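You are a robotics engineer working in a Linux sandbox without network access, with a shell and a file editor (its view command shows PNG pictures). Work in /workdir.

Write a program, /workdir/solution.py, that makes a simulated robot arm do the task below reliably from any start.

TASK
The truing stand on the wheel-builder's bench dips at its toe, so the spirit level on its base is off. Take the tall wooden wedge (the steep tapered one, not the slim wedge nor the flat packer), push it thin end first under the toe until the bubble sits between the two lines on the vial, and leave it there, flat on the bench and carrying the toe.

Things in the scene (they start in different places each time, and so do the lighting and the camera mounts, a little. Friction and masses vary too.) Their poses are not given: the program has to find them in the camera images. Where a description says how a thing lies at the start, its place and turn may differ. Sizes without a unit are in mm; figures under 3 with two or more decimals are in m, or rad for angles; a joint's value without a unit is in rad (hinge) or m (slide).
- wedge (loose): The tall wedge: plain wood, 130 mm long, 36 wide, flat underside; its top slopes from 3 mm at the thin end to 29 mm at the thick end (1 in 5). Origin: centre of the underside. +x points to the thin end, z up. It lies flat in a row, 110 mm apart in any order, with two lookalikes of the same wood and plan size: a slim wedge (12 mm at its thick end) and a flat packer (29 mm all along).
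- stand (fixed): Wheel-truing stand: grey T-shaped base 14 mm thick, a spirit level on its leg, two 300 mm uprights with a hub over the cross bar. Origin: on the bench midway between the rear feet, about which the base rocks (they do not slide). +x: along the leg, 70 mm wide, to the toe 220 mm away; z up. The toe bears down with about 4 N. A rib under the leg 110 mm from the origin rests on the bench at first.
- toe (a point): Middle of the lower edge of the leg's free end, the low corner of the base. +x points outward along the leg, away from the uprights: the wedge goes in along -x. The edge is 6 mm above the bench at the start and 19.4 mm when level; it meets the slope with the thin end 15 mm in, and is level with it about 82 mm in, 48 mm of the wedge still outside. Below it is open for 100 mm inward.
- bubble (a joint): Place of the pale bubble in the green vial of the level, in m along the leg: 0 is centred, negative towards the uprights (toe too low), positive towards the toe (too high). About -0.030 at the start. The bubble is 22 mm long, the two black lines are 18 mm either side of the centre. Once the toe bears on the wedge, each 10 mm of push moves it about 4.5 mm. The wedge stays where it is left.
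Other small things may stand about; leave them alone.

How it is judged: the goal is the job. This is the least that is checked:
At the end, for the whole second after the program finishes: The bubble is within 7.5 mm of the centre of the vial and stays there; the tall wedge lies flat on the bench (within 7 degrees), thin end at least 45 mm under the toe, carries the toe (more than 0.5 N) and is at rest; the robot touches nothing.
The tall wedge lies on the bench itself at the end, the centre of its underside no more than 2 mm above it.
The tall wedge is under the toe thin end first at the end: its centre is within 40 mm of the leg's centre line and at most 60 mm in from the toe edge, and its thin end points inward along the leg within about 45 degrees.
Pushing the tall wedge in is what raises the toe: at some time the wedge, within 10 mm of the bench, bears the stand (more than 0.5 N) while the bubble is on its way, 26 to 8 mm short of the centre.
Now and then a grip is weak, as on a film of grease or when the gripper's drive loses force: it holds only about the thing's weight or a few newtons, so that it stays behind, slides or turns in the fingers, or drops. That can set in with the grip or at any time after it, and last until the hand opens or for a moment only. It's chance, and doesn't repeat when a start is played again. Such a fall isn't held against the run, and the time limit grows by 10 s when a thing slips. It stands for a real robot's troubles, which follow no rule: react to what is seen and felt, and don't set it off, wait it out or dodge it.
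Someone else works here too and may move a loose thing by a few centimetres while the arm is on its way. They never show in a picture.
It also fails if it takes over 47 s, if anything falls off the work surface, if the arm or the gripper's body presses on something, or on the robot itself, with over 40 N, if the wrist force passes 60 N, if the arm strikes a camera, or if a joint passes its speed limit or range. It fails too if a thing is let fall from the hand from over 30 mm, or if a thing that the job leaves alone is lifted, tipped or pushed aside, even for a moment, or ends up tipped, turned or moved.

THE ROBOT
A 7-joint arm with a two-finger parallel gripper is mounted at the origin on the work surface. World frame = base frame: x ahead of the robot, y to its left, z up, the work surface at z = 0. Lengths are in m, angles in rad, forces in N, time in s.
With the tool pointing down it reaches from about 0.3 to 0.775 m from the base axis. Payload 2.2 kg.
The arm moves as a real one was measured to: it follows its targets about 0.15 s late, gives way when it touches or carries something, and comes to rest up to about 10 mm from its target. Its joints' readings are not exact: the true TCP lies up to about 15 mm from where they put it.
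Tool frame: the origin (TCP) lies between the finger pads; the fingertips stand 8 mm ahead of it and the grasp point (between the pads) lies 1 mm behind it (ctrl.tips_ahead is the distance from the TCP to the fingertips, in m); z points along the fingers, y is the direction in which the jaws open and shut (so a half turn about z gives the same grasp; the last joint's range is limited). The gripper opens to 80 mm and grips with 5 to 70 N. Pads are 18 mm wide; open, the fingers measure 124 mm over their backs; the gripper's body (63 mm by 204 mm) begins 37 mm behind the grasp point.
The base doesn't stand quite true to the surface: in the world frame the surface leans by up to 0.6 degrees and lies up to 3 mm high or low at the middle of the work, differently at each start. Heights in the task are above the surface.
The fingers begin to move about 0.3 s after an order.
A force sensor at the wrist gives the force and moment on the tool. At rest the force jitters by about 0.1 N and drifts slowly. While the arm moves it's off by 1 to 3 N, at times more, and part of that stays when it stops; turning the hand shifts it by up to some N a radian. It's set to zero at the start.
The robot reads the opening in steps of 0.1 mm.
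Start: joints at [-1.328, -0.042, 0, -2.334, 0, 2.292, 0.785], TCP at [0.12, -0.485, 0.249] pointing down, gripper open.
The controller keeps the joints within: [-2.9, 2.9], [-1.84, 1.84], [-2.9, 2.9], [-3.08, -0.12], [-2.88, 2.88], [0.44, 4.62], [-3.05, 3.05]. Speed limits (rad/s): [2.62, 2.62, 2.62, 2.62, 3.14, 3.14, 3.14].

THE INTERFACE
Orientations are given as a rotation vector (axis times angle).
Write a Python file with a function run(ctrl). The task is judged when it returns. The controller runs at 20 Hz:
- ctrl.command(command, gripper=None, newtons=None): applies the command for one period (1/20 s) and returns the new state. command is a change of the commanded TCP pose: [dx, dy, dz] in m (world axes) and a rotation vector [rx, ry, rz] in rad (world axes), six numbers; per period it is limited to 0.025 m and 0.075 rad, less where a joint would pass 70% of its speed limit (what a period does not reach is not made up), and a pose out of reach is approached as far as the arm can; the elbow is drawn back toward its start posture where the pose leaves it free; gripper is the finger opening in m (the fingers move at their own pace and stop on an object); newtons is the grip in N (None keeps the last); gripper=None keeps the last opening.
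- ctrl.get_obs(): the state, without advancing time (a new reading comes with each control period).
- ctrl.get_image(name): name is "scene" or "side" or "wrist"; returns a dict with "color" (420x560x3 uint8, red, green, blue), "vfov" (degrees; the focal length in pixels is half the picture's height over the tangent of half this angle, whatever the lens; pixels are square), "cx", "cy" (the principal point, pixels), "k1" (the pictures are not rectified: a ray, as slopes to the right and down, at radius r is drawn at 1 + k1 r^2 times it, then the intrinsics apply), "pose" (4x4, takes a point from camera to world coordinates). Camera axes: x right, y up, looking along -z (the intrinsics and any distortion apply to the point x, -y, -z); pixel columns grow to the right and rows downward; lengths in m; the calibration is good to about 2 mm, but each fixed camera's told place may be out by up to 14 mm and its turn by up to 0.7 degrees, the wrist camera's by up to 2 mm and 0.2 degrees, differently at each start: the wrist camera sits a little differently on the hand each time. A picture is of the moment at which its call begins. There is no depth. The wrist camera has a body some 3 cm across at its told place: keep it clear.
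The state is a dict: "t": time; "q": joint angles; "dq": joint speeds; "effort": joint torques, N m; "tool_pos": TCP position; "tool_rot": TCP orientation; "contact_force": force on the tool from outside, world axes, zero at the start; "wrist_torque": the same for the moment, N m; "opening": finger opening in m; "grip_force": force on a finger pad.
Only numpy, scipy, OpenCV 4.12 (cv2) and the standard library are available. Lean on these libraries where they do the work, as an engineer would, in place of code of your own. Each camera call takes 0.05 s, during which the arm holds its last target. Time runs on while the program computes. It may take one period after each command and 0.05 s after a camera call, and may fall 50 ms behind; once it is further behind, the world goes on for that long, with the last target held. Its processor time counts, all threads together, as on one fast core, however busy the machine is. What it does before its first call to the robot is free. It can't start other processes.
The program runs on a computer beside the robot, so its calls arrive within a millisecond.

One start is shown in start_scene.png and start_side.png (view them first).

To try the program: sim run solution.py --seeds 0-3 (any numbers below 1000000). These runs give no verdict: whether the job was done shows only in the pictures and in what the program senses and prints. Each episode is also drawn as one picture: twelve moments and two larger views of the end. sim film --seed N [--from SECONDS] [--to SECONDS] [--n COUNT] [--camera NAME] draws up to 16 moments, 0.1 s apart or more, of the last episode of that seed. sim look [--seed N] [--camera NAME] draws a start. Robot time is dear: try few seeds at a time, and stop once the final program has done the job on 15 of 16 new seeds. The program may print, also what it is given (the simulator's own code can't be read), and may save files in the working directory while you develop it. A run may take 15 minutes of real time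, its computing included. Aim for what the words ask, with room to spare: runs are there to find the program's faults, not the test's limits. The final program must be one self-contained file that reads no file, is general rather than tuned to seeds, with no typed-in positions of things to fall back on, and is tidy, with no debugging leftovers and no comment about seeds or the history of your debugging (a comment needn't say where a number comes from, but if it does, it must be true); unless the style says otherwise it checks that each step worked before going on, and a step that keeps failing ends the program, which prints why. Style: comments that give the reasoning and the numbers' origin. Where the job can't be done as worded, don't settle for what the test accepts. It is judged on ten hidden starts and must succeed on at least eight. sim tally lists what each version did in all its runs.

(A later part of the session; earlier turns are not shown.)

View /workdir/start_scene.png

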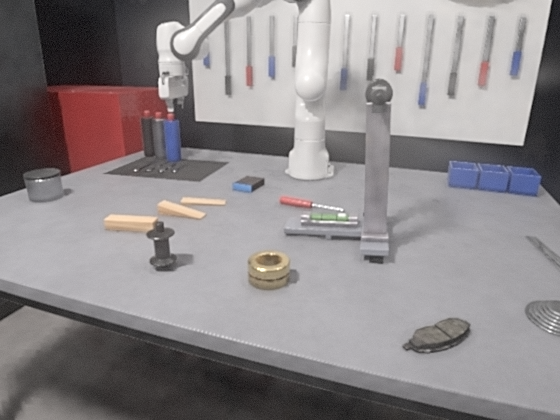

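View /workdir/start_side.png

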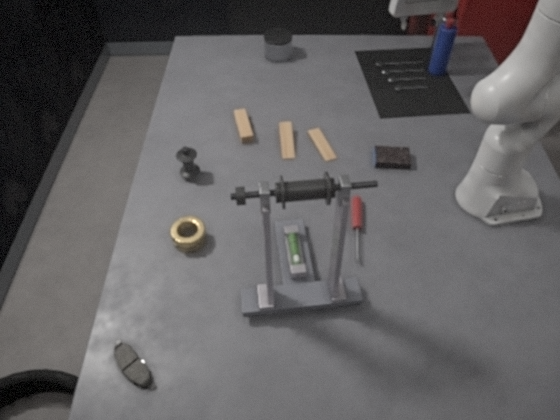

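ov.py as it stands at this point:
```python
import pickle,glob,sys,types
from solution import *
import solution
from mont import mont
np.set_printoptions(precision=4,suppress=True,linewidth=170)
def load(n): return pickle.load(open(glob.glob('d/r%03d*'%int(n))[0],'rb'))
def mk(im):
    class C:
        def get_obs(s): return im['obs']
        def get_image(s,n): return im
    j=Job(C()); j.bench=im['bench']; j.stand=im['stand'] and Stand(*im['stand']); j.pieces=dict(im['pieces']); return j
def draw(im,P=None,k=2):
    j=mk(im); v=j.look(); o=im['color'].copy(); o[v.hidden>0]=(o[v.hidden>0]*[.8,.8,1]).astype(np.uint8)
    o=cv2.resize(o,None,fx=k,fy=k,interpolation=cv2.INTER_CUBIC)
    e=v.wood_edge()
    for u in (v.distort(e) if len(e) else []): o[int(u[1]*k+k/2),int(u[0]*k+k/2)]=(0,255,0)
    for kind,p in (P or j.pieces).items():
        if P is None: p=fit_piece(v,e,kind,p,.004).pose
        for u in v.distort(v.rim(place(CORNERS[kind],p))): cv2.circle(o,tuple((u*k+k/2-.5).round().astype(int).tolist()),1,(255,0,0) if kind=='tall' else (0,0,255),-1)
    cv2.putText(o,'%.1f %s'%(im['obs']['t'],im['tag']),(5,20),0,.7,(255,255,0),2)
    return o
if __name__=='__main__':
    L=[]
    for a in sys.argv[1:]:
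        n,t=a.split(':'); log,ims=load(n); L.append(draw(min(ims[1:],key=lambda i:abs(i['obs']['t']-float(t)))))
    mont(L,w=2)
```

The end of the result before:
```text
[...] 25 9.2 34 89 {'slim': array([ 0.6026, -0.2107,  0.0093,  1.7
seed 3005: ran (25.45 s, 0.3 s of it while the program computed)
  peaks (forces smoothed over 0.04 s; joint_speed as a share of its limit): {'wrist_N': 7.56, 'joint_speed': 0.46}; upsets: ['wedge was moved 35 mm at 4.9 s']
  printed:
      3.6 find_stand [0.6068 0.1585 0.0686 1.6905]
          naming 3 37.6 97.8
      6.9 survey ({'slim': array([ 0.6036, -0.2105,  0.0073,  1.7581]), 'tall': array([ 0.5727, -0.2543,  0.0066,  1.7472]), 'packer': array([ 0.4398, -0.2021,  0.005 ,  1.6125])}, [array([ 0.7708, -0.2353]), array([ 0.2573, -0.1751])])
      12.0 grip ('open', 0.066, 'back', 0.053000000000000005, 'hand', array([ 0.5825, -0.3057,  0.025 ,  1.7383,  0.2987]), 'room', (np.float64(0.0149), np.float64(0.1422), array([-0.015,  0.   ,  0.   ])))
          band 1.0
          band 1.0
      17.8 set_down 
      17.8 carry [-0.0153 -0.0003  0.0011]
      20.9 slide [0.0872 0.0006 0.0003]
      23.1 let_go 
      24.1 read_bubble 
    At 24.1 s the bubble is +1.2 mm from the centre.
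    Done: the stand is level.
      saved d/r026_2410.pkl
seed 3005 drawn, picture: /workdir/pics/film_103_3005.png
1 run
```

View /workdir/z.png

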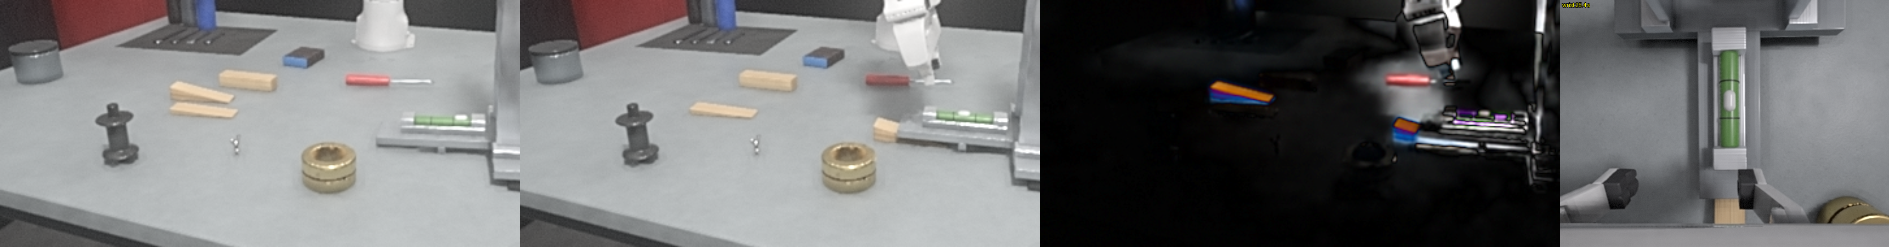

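```bash
cd /workdir && cat chk.py; python3 - <<'E'
from ov import *
log,ims=load(26)
for i in ims:
    if i['name']=='wrist' and 'slim' in i['pieces'] and 8<i['obs']['t']<14.5:
        j=mk(i); v=j.look().without([j.pieces['tall']]); f=fit_piece(v,v.wood_edge(),'slim',j.pieces['slim'],.004); print(round(i['obs']['t'],1),i['tag'],f.pose,round(f.cover,2),i['obs']['tool_pos'])
for tag,t,tr,o in log:
    if 11<t<13.6: print(round(t,2),o['tool_pos'],round(o['opening'],4),o['contact_force'].round(1))
E
sim film --seed 3005 --from 11 --to 14 --n 12 --camera wrist
```

```text
import sys,subprocess,cv2,numpy as np,glob
R=[]
for s in sys.argv[1:]:
    f=subprocess.run(['sim','film','--seed',s,'--n','2','--camera','scene'],capture_output=True,text=True).stdout.split()[-1]
    a=cv2.imread(f); A,B=a[150:340,40:440],a[150:340,640:1040]
    d=cv2.absdiff(cv2.GaussianBlur(A,(3,3),0),cv2.GaussianBlur(B,(3,3),0))
    e=cv2.imread(sorted(glob.glob('pics/film_*_%s.png'%s))[-1])[675:,:600]
    R.append(np.hstack([cv2.resize(x,None,fx=1.3,fy=1.3) for x in (A,B,cv2.multiply(d,(3,3,3,0)))]+[cv2.resize(e,(329,247))]))
cv2.imwrite('z.png',np.vstack(R))
8.3 grip [ 0.604  -0.2089  0.0042  1.7528] 1.0 [ 0.5881 -0.31    0.1043]
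8.7 grip [ 0.6045 -0.209   0.0046  1.7532] 0.96 [ 0.58   -0.3057  0.0945]
9.1 grip [ 0.6045 -0.2085  0.0043  1.7541] 1.0 [ 0.5779 -0.3057  0.0854]
9.5 grip [ 0.6045 -0.2082  0.0046  1.7546] 1.0 [ 0.5789 -0.3044  0.0706]
9.9 grip [ 0.6045 -0.2079  0.0048  1.7546] 1.0 [ 0.5809 -0.3049  0.0586]
10.3 grip [ 0.6046 -0.2078  0.0046  1.7565] 1.0 [ 0.5812 -0.3052  0.0497]
10.7 grip [ 0.6048 -0.2076  0.0044  1.7569] 1.0 [ 0.5814 -0.3053  0.0408]
11.2 grip [ 0.6048 -0.2075  0.0045  1.758 ] 0.95 [ 0.5815 -0.305   0.0291]
12.0 grip [ 0.6048 -0.2074  0.0044  1.7588] 1.0 [ 0.5825 -0.3057  0.025 ]
12.1 carry [ 0.6048 -0.2074  0.0044  1.7591] 1.0 [ 0.5825 -0.3057  0.025 ]
13.4 carry [ 0.6046 -0.2088  0.0048  1.7501] 1.0 [ 0.5825 -0.3057  0.0984]
picture: /workdir/pics/part_31_3005.png
Traceback (most recent call last):
  File "<stdin>", line 7, in <module>
ValueError: The truth value of an array with more than one element is ambiguous. Use a.any() or a.all()
```

```bash
cd /workdir && awk 'length>120' solution.py; python3 -m pyflakes solution.py 2>/dev/null; md5sum solution.py; sim run solution.py --seeds 4000-4007 | grep -v drawn && python3 chk.py 4000 4001 4002 4003 4004 4005 4006 4007
```

View /workdir/z.png

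```text
e2a72866d3a97fded053e256e06d6839  solution.py
seed 4000: ran (25.86 s, 0.26 s of it while the program computed)
  peaks (forces smoothed over 0.04 s; joint_speed as a share of its limit): {'wrist_N': 8.49, 'joint_speed': 0.38}; upsets: ['wedge was moved 28 mm at 1.9 s']
  printed:
    At 24.5 s the bubble is +1.0 mm from the centre.
    Done: the stand is level.
seed 4001: ran (26.82 s, 0.27 s of it while the program computed)
  peaks (forces smoothed over 0.04 s; joint_speed as a share of its limit): {'wrist_N': 7.46, 'joint_speed': 0.45}
  printed:
    At 25.5 s the bubble is -1.0 mm from the centre.
    Done: the stand is level.
seed 4002: ran (25.52 s, 0.27 s of it while the program computed)
  peaks (forces smoothed over 0.04 s; joint_speed as a share of its limit): {'wrist_N': 7.23, 'joint_speed': 0.45}; upsets: ['wedge was moved 17 mm at 4.5 s']
  printed:
    At 24.2 s the bubble is +0.9 mm from the centre.
    Done: the stand is level.
seed 4003: ran (24.8 s, 0.25 s of it while the program computed)
  peaks (forces smoothed over 0.04 s; joint_speed as a share of its limit): {'wrist_N': 7.43, 'joint_speed': 0.39}
  printed:
    At 23.4 s the bubble is +1.1 mm from the centre.
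    Done: the stand is level.
seed 4004: ran (24.37 s, 0.28 s of it while the program computed)
  peaks (forces smoothed over 0.04 s; joint_speed as a share of its limit): {'wrist_N': 6.28, 'joint_speed': 0.39}; upsets: ['wedge was moved 32 mm at 1.8 s']
  printed:
    At 23.0 s the bubble is +0.6 mm from the centre.
    Done: the stand is level.
seed 4005: ran (25.55 s, 0.25 s of it while the program computed)
  peaks (forces smoothed over 0.04 s; joint_speed as a share of its limit): {'wrist_N': 9.31, 'joint_speed': 0.36}
  printed:
    At 24.2 s the bubble is +0.7 mm from the centre.
    Done: the stand is level.
seed 4006: ran (26.27 s, 0.28 s of it while the program computed)
  peaks (forces smoothed over 0.04 s; joint_speed as a share of its limit): {'wrist_N': 6.42, 'joint_speed': 0.39}
  printed:
    At 24.9 s the bubble is -0.5 mm from the centre.
    Done: the stand is level.
seed 4007: ran (26.22 s, 0.28 s of it while the program computed)
  peaks (forces smoothed over 0.04 s; joint_speed as a share of its limit): {'wrist_N': 6.92, 'joint_speed': 0.42}; upsets: ['wedge was moved 26 mm at 4.9 s']
  printed:
    At 24.9 s the bubble is -0.4 mm from the centre.
    Done: the stand is level.
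8 run
```

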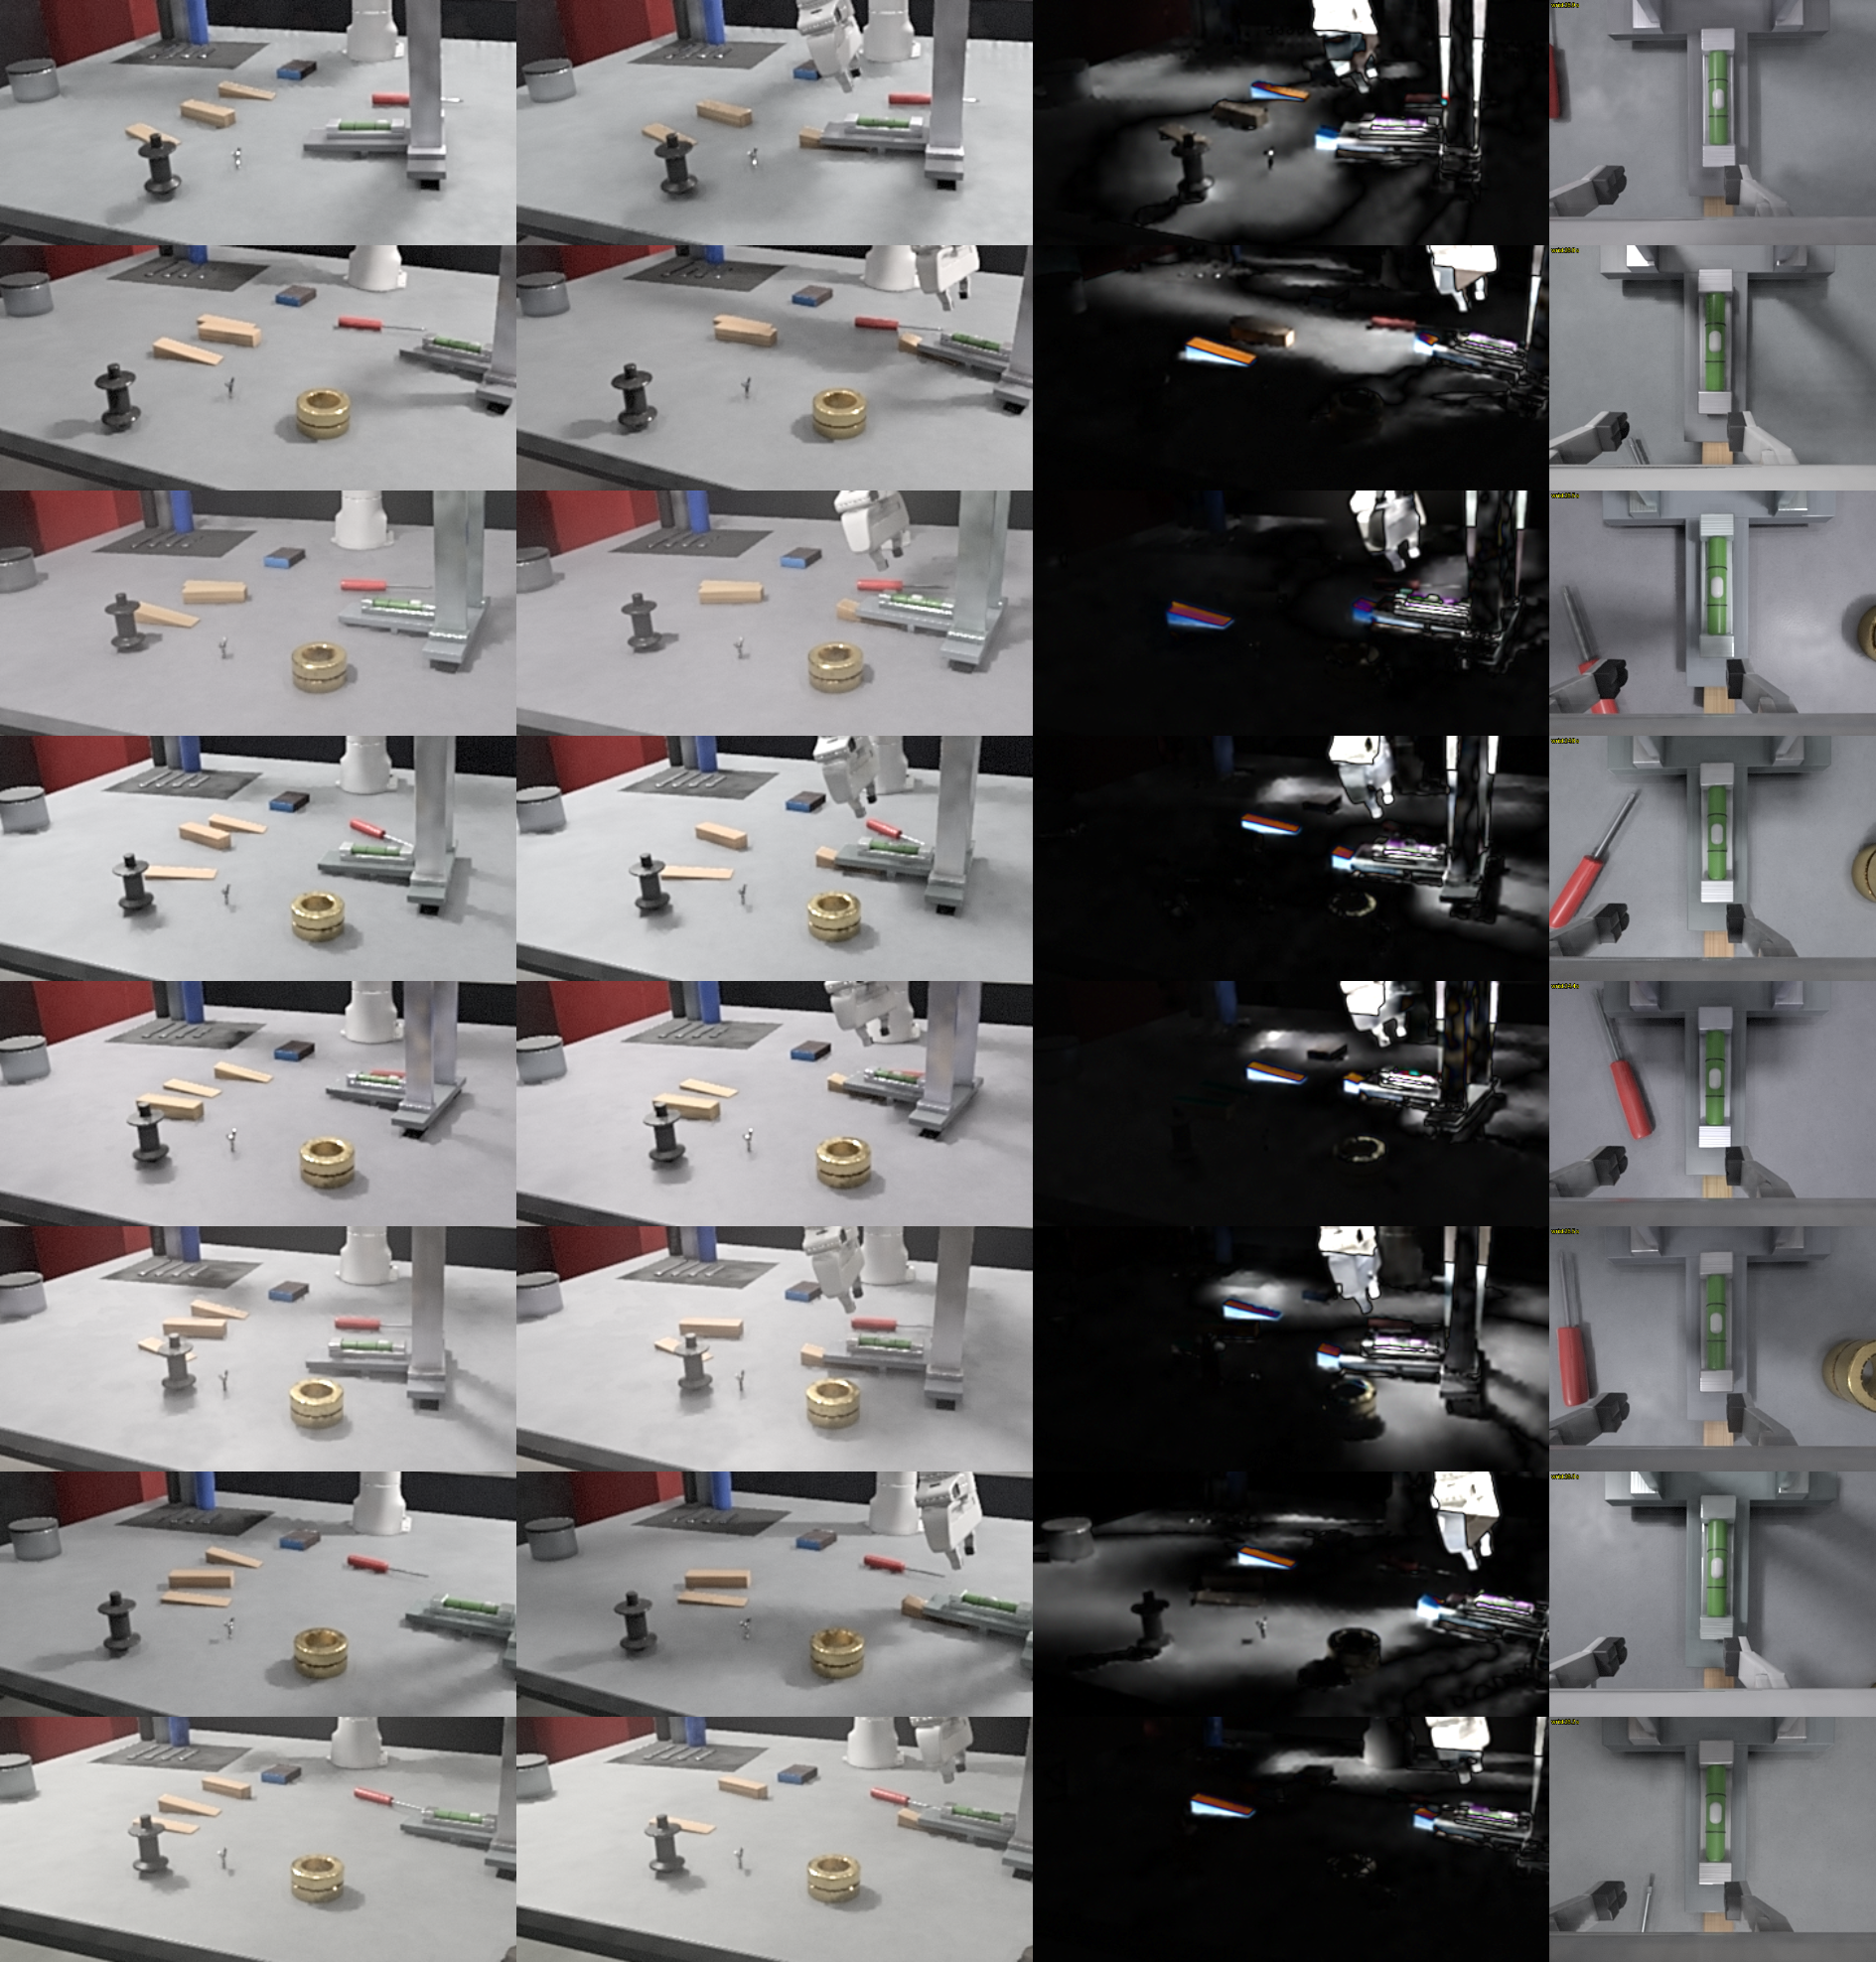

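```bash
cd /workdir && sim run solution.py --seeds 4008-4015 | grep -v drawn && python3 chk.py 4008 4009 4010 4011 4012 4013 4014 4015
```

View /workdir/z.png

```text
seed 4008: ran (33.81 s, 0.51 s of it while the program computed)
  peaks (forces smoothed over 0.04 s; joint_speed as a share of its limit): {'wrist_N': 8.31, 'joint_speed': 0.37}; upsets: ['wedge was moved 23 mm at 4.8 s']
  printed:
    At 13.3 s the wedge slipped in the fingers.
    At 32.5 s the bubble is +1.0 mm from the centre.
    Done: the stand is level.
seed 4009: ran (24.25 s, 0.25 s of it while the program computed)
  peaks (forces smoothed over 0.04 s; joint_speed as a share of its limit): {'wrist_N': 8.18, 'joint_speed': 0.38}
  printed:
    At 22.9 s the bubble is +0.5 mm from the centre.
    Done: the stand is level.
seed 4010: ran (25.12 s, 0.27 s of it while the program computed)
  peaks (forces smoothed over 0.04 s; joint_speed as a share of its limit): {'wrist_N': 8.27, 'joint_speed': 0.37}; upsets: ['wedge was moved 19 mm at 1.7 s']
  printed:
    At 23.8 s the bubble is +0.2 mm from the centre.
    Done: the stand is level.
seed 4011: ran (24.11 s, 0.31 s of it while the program computed)
  peaks (forces smoothed over 0.04 s; joint_speed as a share of its limit): {'wrist_N': 10.18, 'joint_speed': 0.4}; upsets: ['wedge was moved 21 mm at 4.5 s']
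  printed:
    At 22.8 s the bubble is +1.2 mm from the centre.
    Done: the stand is level.
seed 4012: ran (23.83 s, 0.28 s of it while the program computed)
  peaks (forces smoothed over 0.04 s; joint_speed as a share of its limit): {'wrist_N': 8.79, 'joint_speed': 0.4}
  printed:
    At 22.5 s the bubble is +0.1 mm from the centre.
    Done: the stand is level.
seed 4013: ran (26.06 s, 0.26 s of it while the program computed)
  peaks (forces smoothed over 0.04 s; joint_speed as a share of its limit): {'wrist_N': 7.33, 'joint_speed': 0.37}
  printed:
    At 24.7 s the bubble is +1.2 mm from the centre.
    Done: the stand is level.
seed 4014: ran (13.54 s, 0.29 s of it while the program computed)
  peaks (forces smoothed over 0.04 s; joint_speed as a share of its limit): {'wrist_N': 3.09, 'joint_speed': 0.35}; upsets: ['wedge was moved 34 mm at 4.5 s']
  printed:
    At 8.5 s there is no room for the hand without pushing something aside.
    At 9.2 s there is no room for the hand without pushing something aside.
    At 10.0 s there is no room for the hand without pushing something aside.
    At 10.7 s there is no room for the hand without pushing something aside.
    At 11.5 s there is no room for the hand without pushing something aside.
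    At 12.2 s there is no room for the hand without pushing something aside.
    Giving up: there is no room for the hand without pushing something aside.
seed 4015: ran (24.72 s, 0.27 s of it while the program computed)
  peaks (forces smoothed over 0.04 s; joint_speed as a share of its limit): {'wrist_N': 7.57, 'joint_speed': 0.39}
  printed:
    At 23.4 s the bubble is +0.5 mm from the centre.
    Done: the stand is level.
8 run
```

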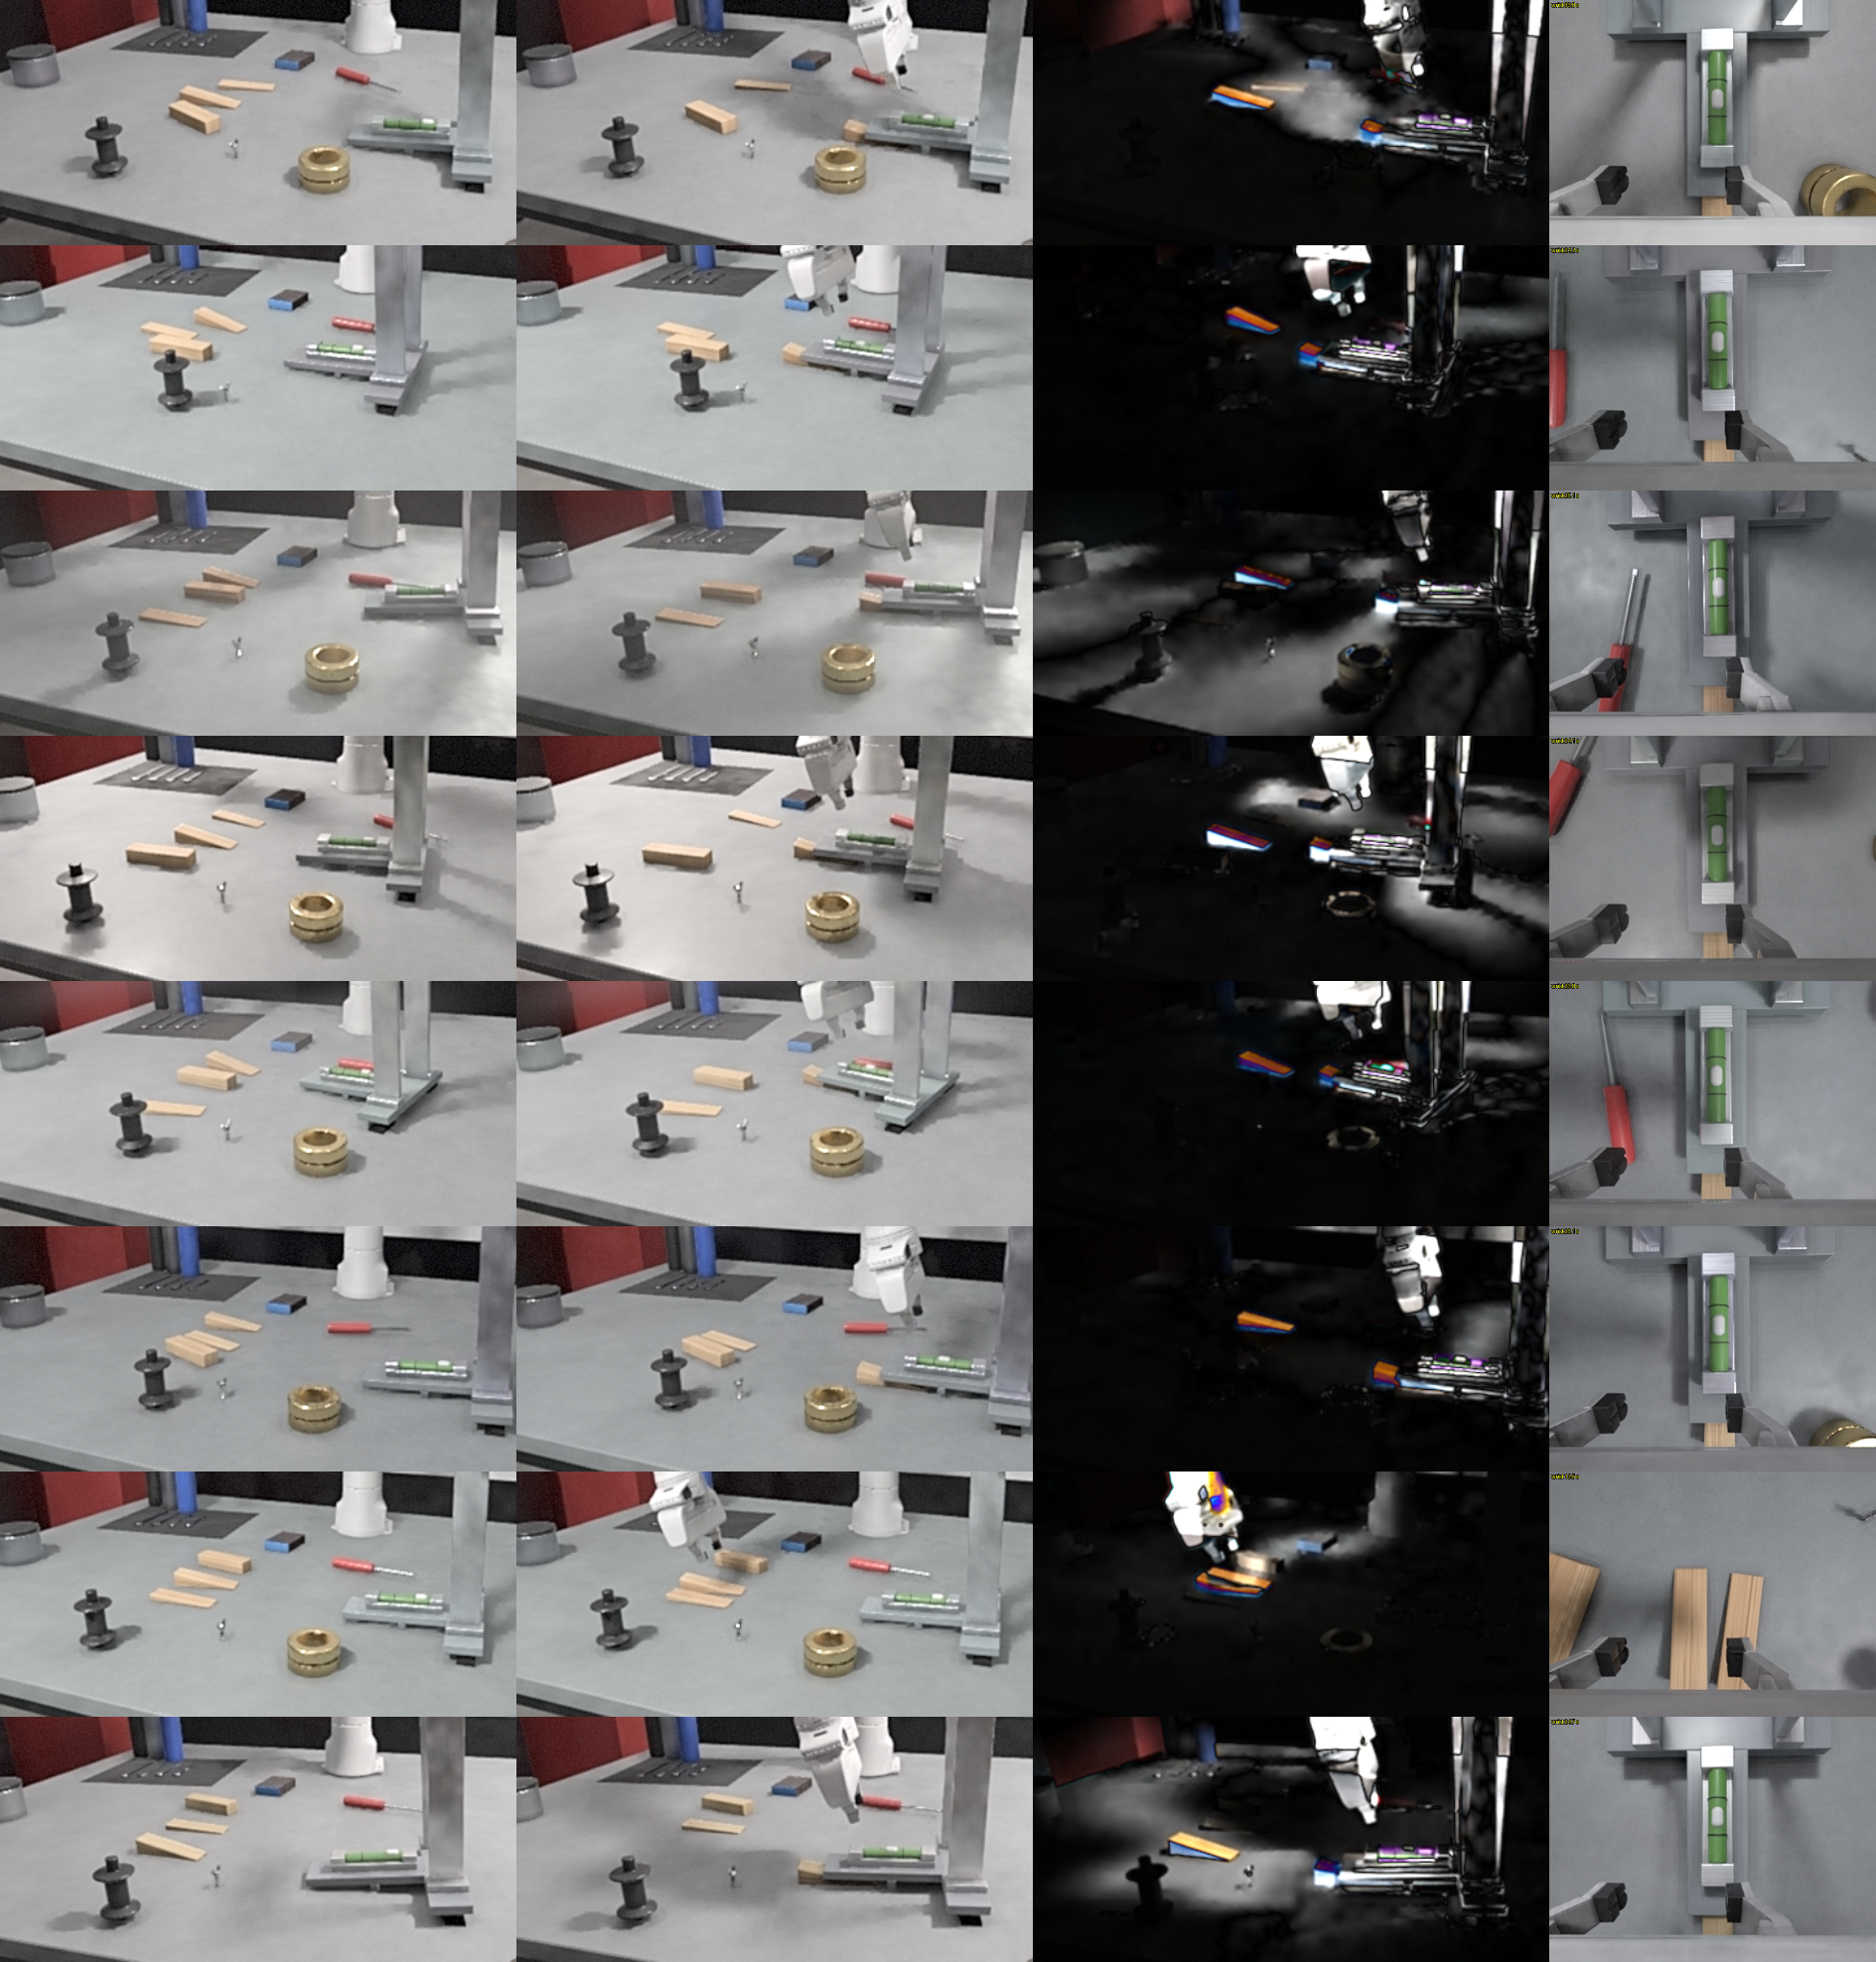

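```bash
cd /workdir && f=$(sim film --seed 4008 --n 2 --camera side | awk '{print $NF}'); g=$(sim film --seed 4008 --from 11.5 --to 14.5 --n 6 --camera scene | awk '{print $NF}'); h=$(sim film --seed 4008 --n 2 --camera scene | awk '{print $NF}'); python3 - "$f" "$g" "$h" <<'E'
import sys,cv2,numpy as np
a,b,c=[cv2.imread(x) for x in sys.argv[1:]]
z=np.hstack([cv2.resize(c[180:270,x+150:x+300],None,fx=5,fy=5,interpolation=cv2.INTER_CUBIC) for x in (0,600)])
W=1500; r=lambda i: cv2.resize(i,(W,int(i.shape[0]*W/i.shape[1])))
cv2.imwrite('z.png',np.vstack([r(z),r(a),r(b)]))
E
sim tally | tail -8; md5sum solution.py; grep -n -i "seed\|debug\|pickle\|open(" solution.py
```

View /workdir/z.png

```text
version 18, solution.py: 8 runs, on seeds 1000-1007; peak wrist force 10 N, highest fall 0 mm, largest shift of a thing to be left alone 0 mm
version 19, fa.py: 1 runs, on seeds 14; peak wrist force 10 N, highest fall 0 mm, largest shift of a thing to be left alone 0 mm
version 20, solution.py: 8 runs, on seeds 2000-2007; peak wrist force 10 N, highest fall 2 mm, largest shift of a thing to be left alone 0 mm
version 21, dbg.py: 1 runs, on seeds 2000; peak wrist force 4 N, highest fall 0 mm, largest shift of a thing to be left alone 0 mm
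version 22, solution.py: 9 runs, on seeds 2000,3000-3007; peak wrist force 9 N, highest fall 0 mm, largest shift of a thing to be left alone 0 mm
version 23, dbg.py: 1 runs, on seeds 3005; peak wrist force 3 N, highest fall 0 mm, largest shift of a thing to be left alone 0 mm
version 24, dbg.py: 1 runs, on seeds 3005; peak wrist force 8 N, highest fall 0 mm, largest shift of a thing to be left alone 0 mm
version 25, solution.py as it stands: 16 runs, on seeds 4000-4015; peak wrist force 10 N, highest fall 0 mm, largest shift of a thing to be left alone 4 mm
e2a72866d3a97fded053e256e06d6839  solution.py
```

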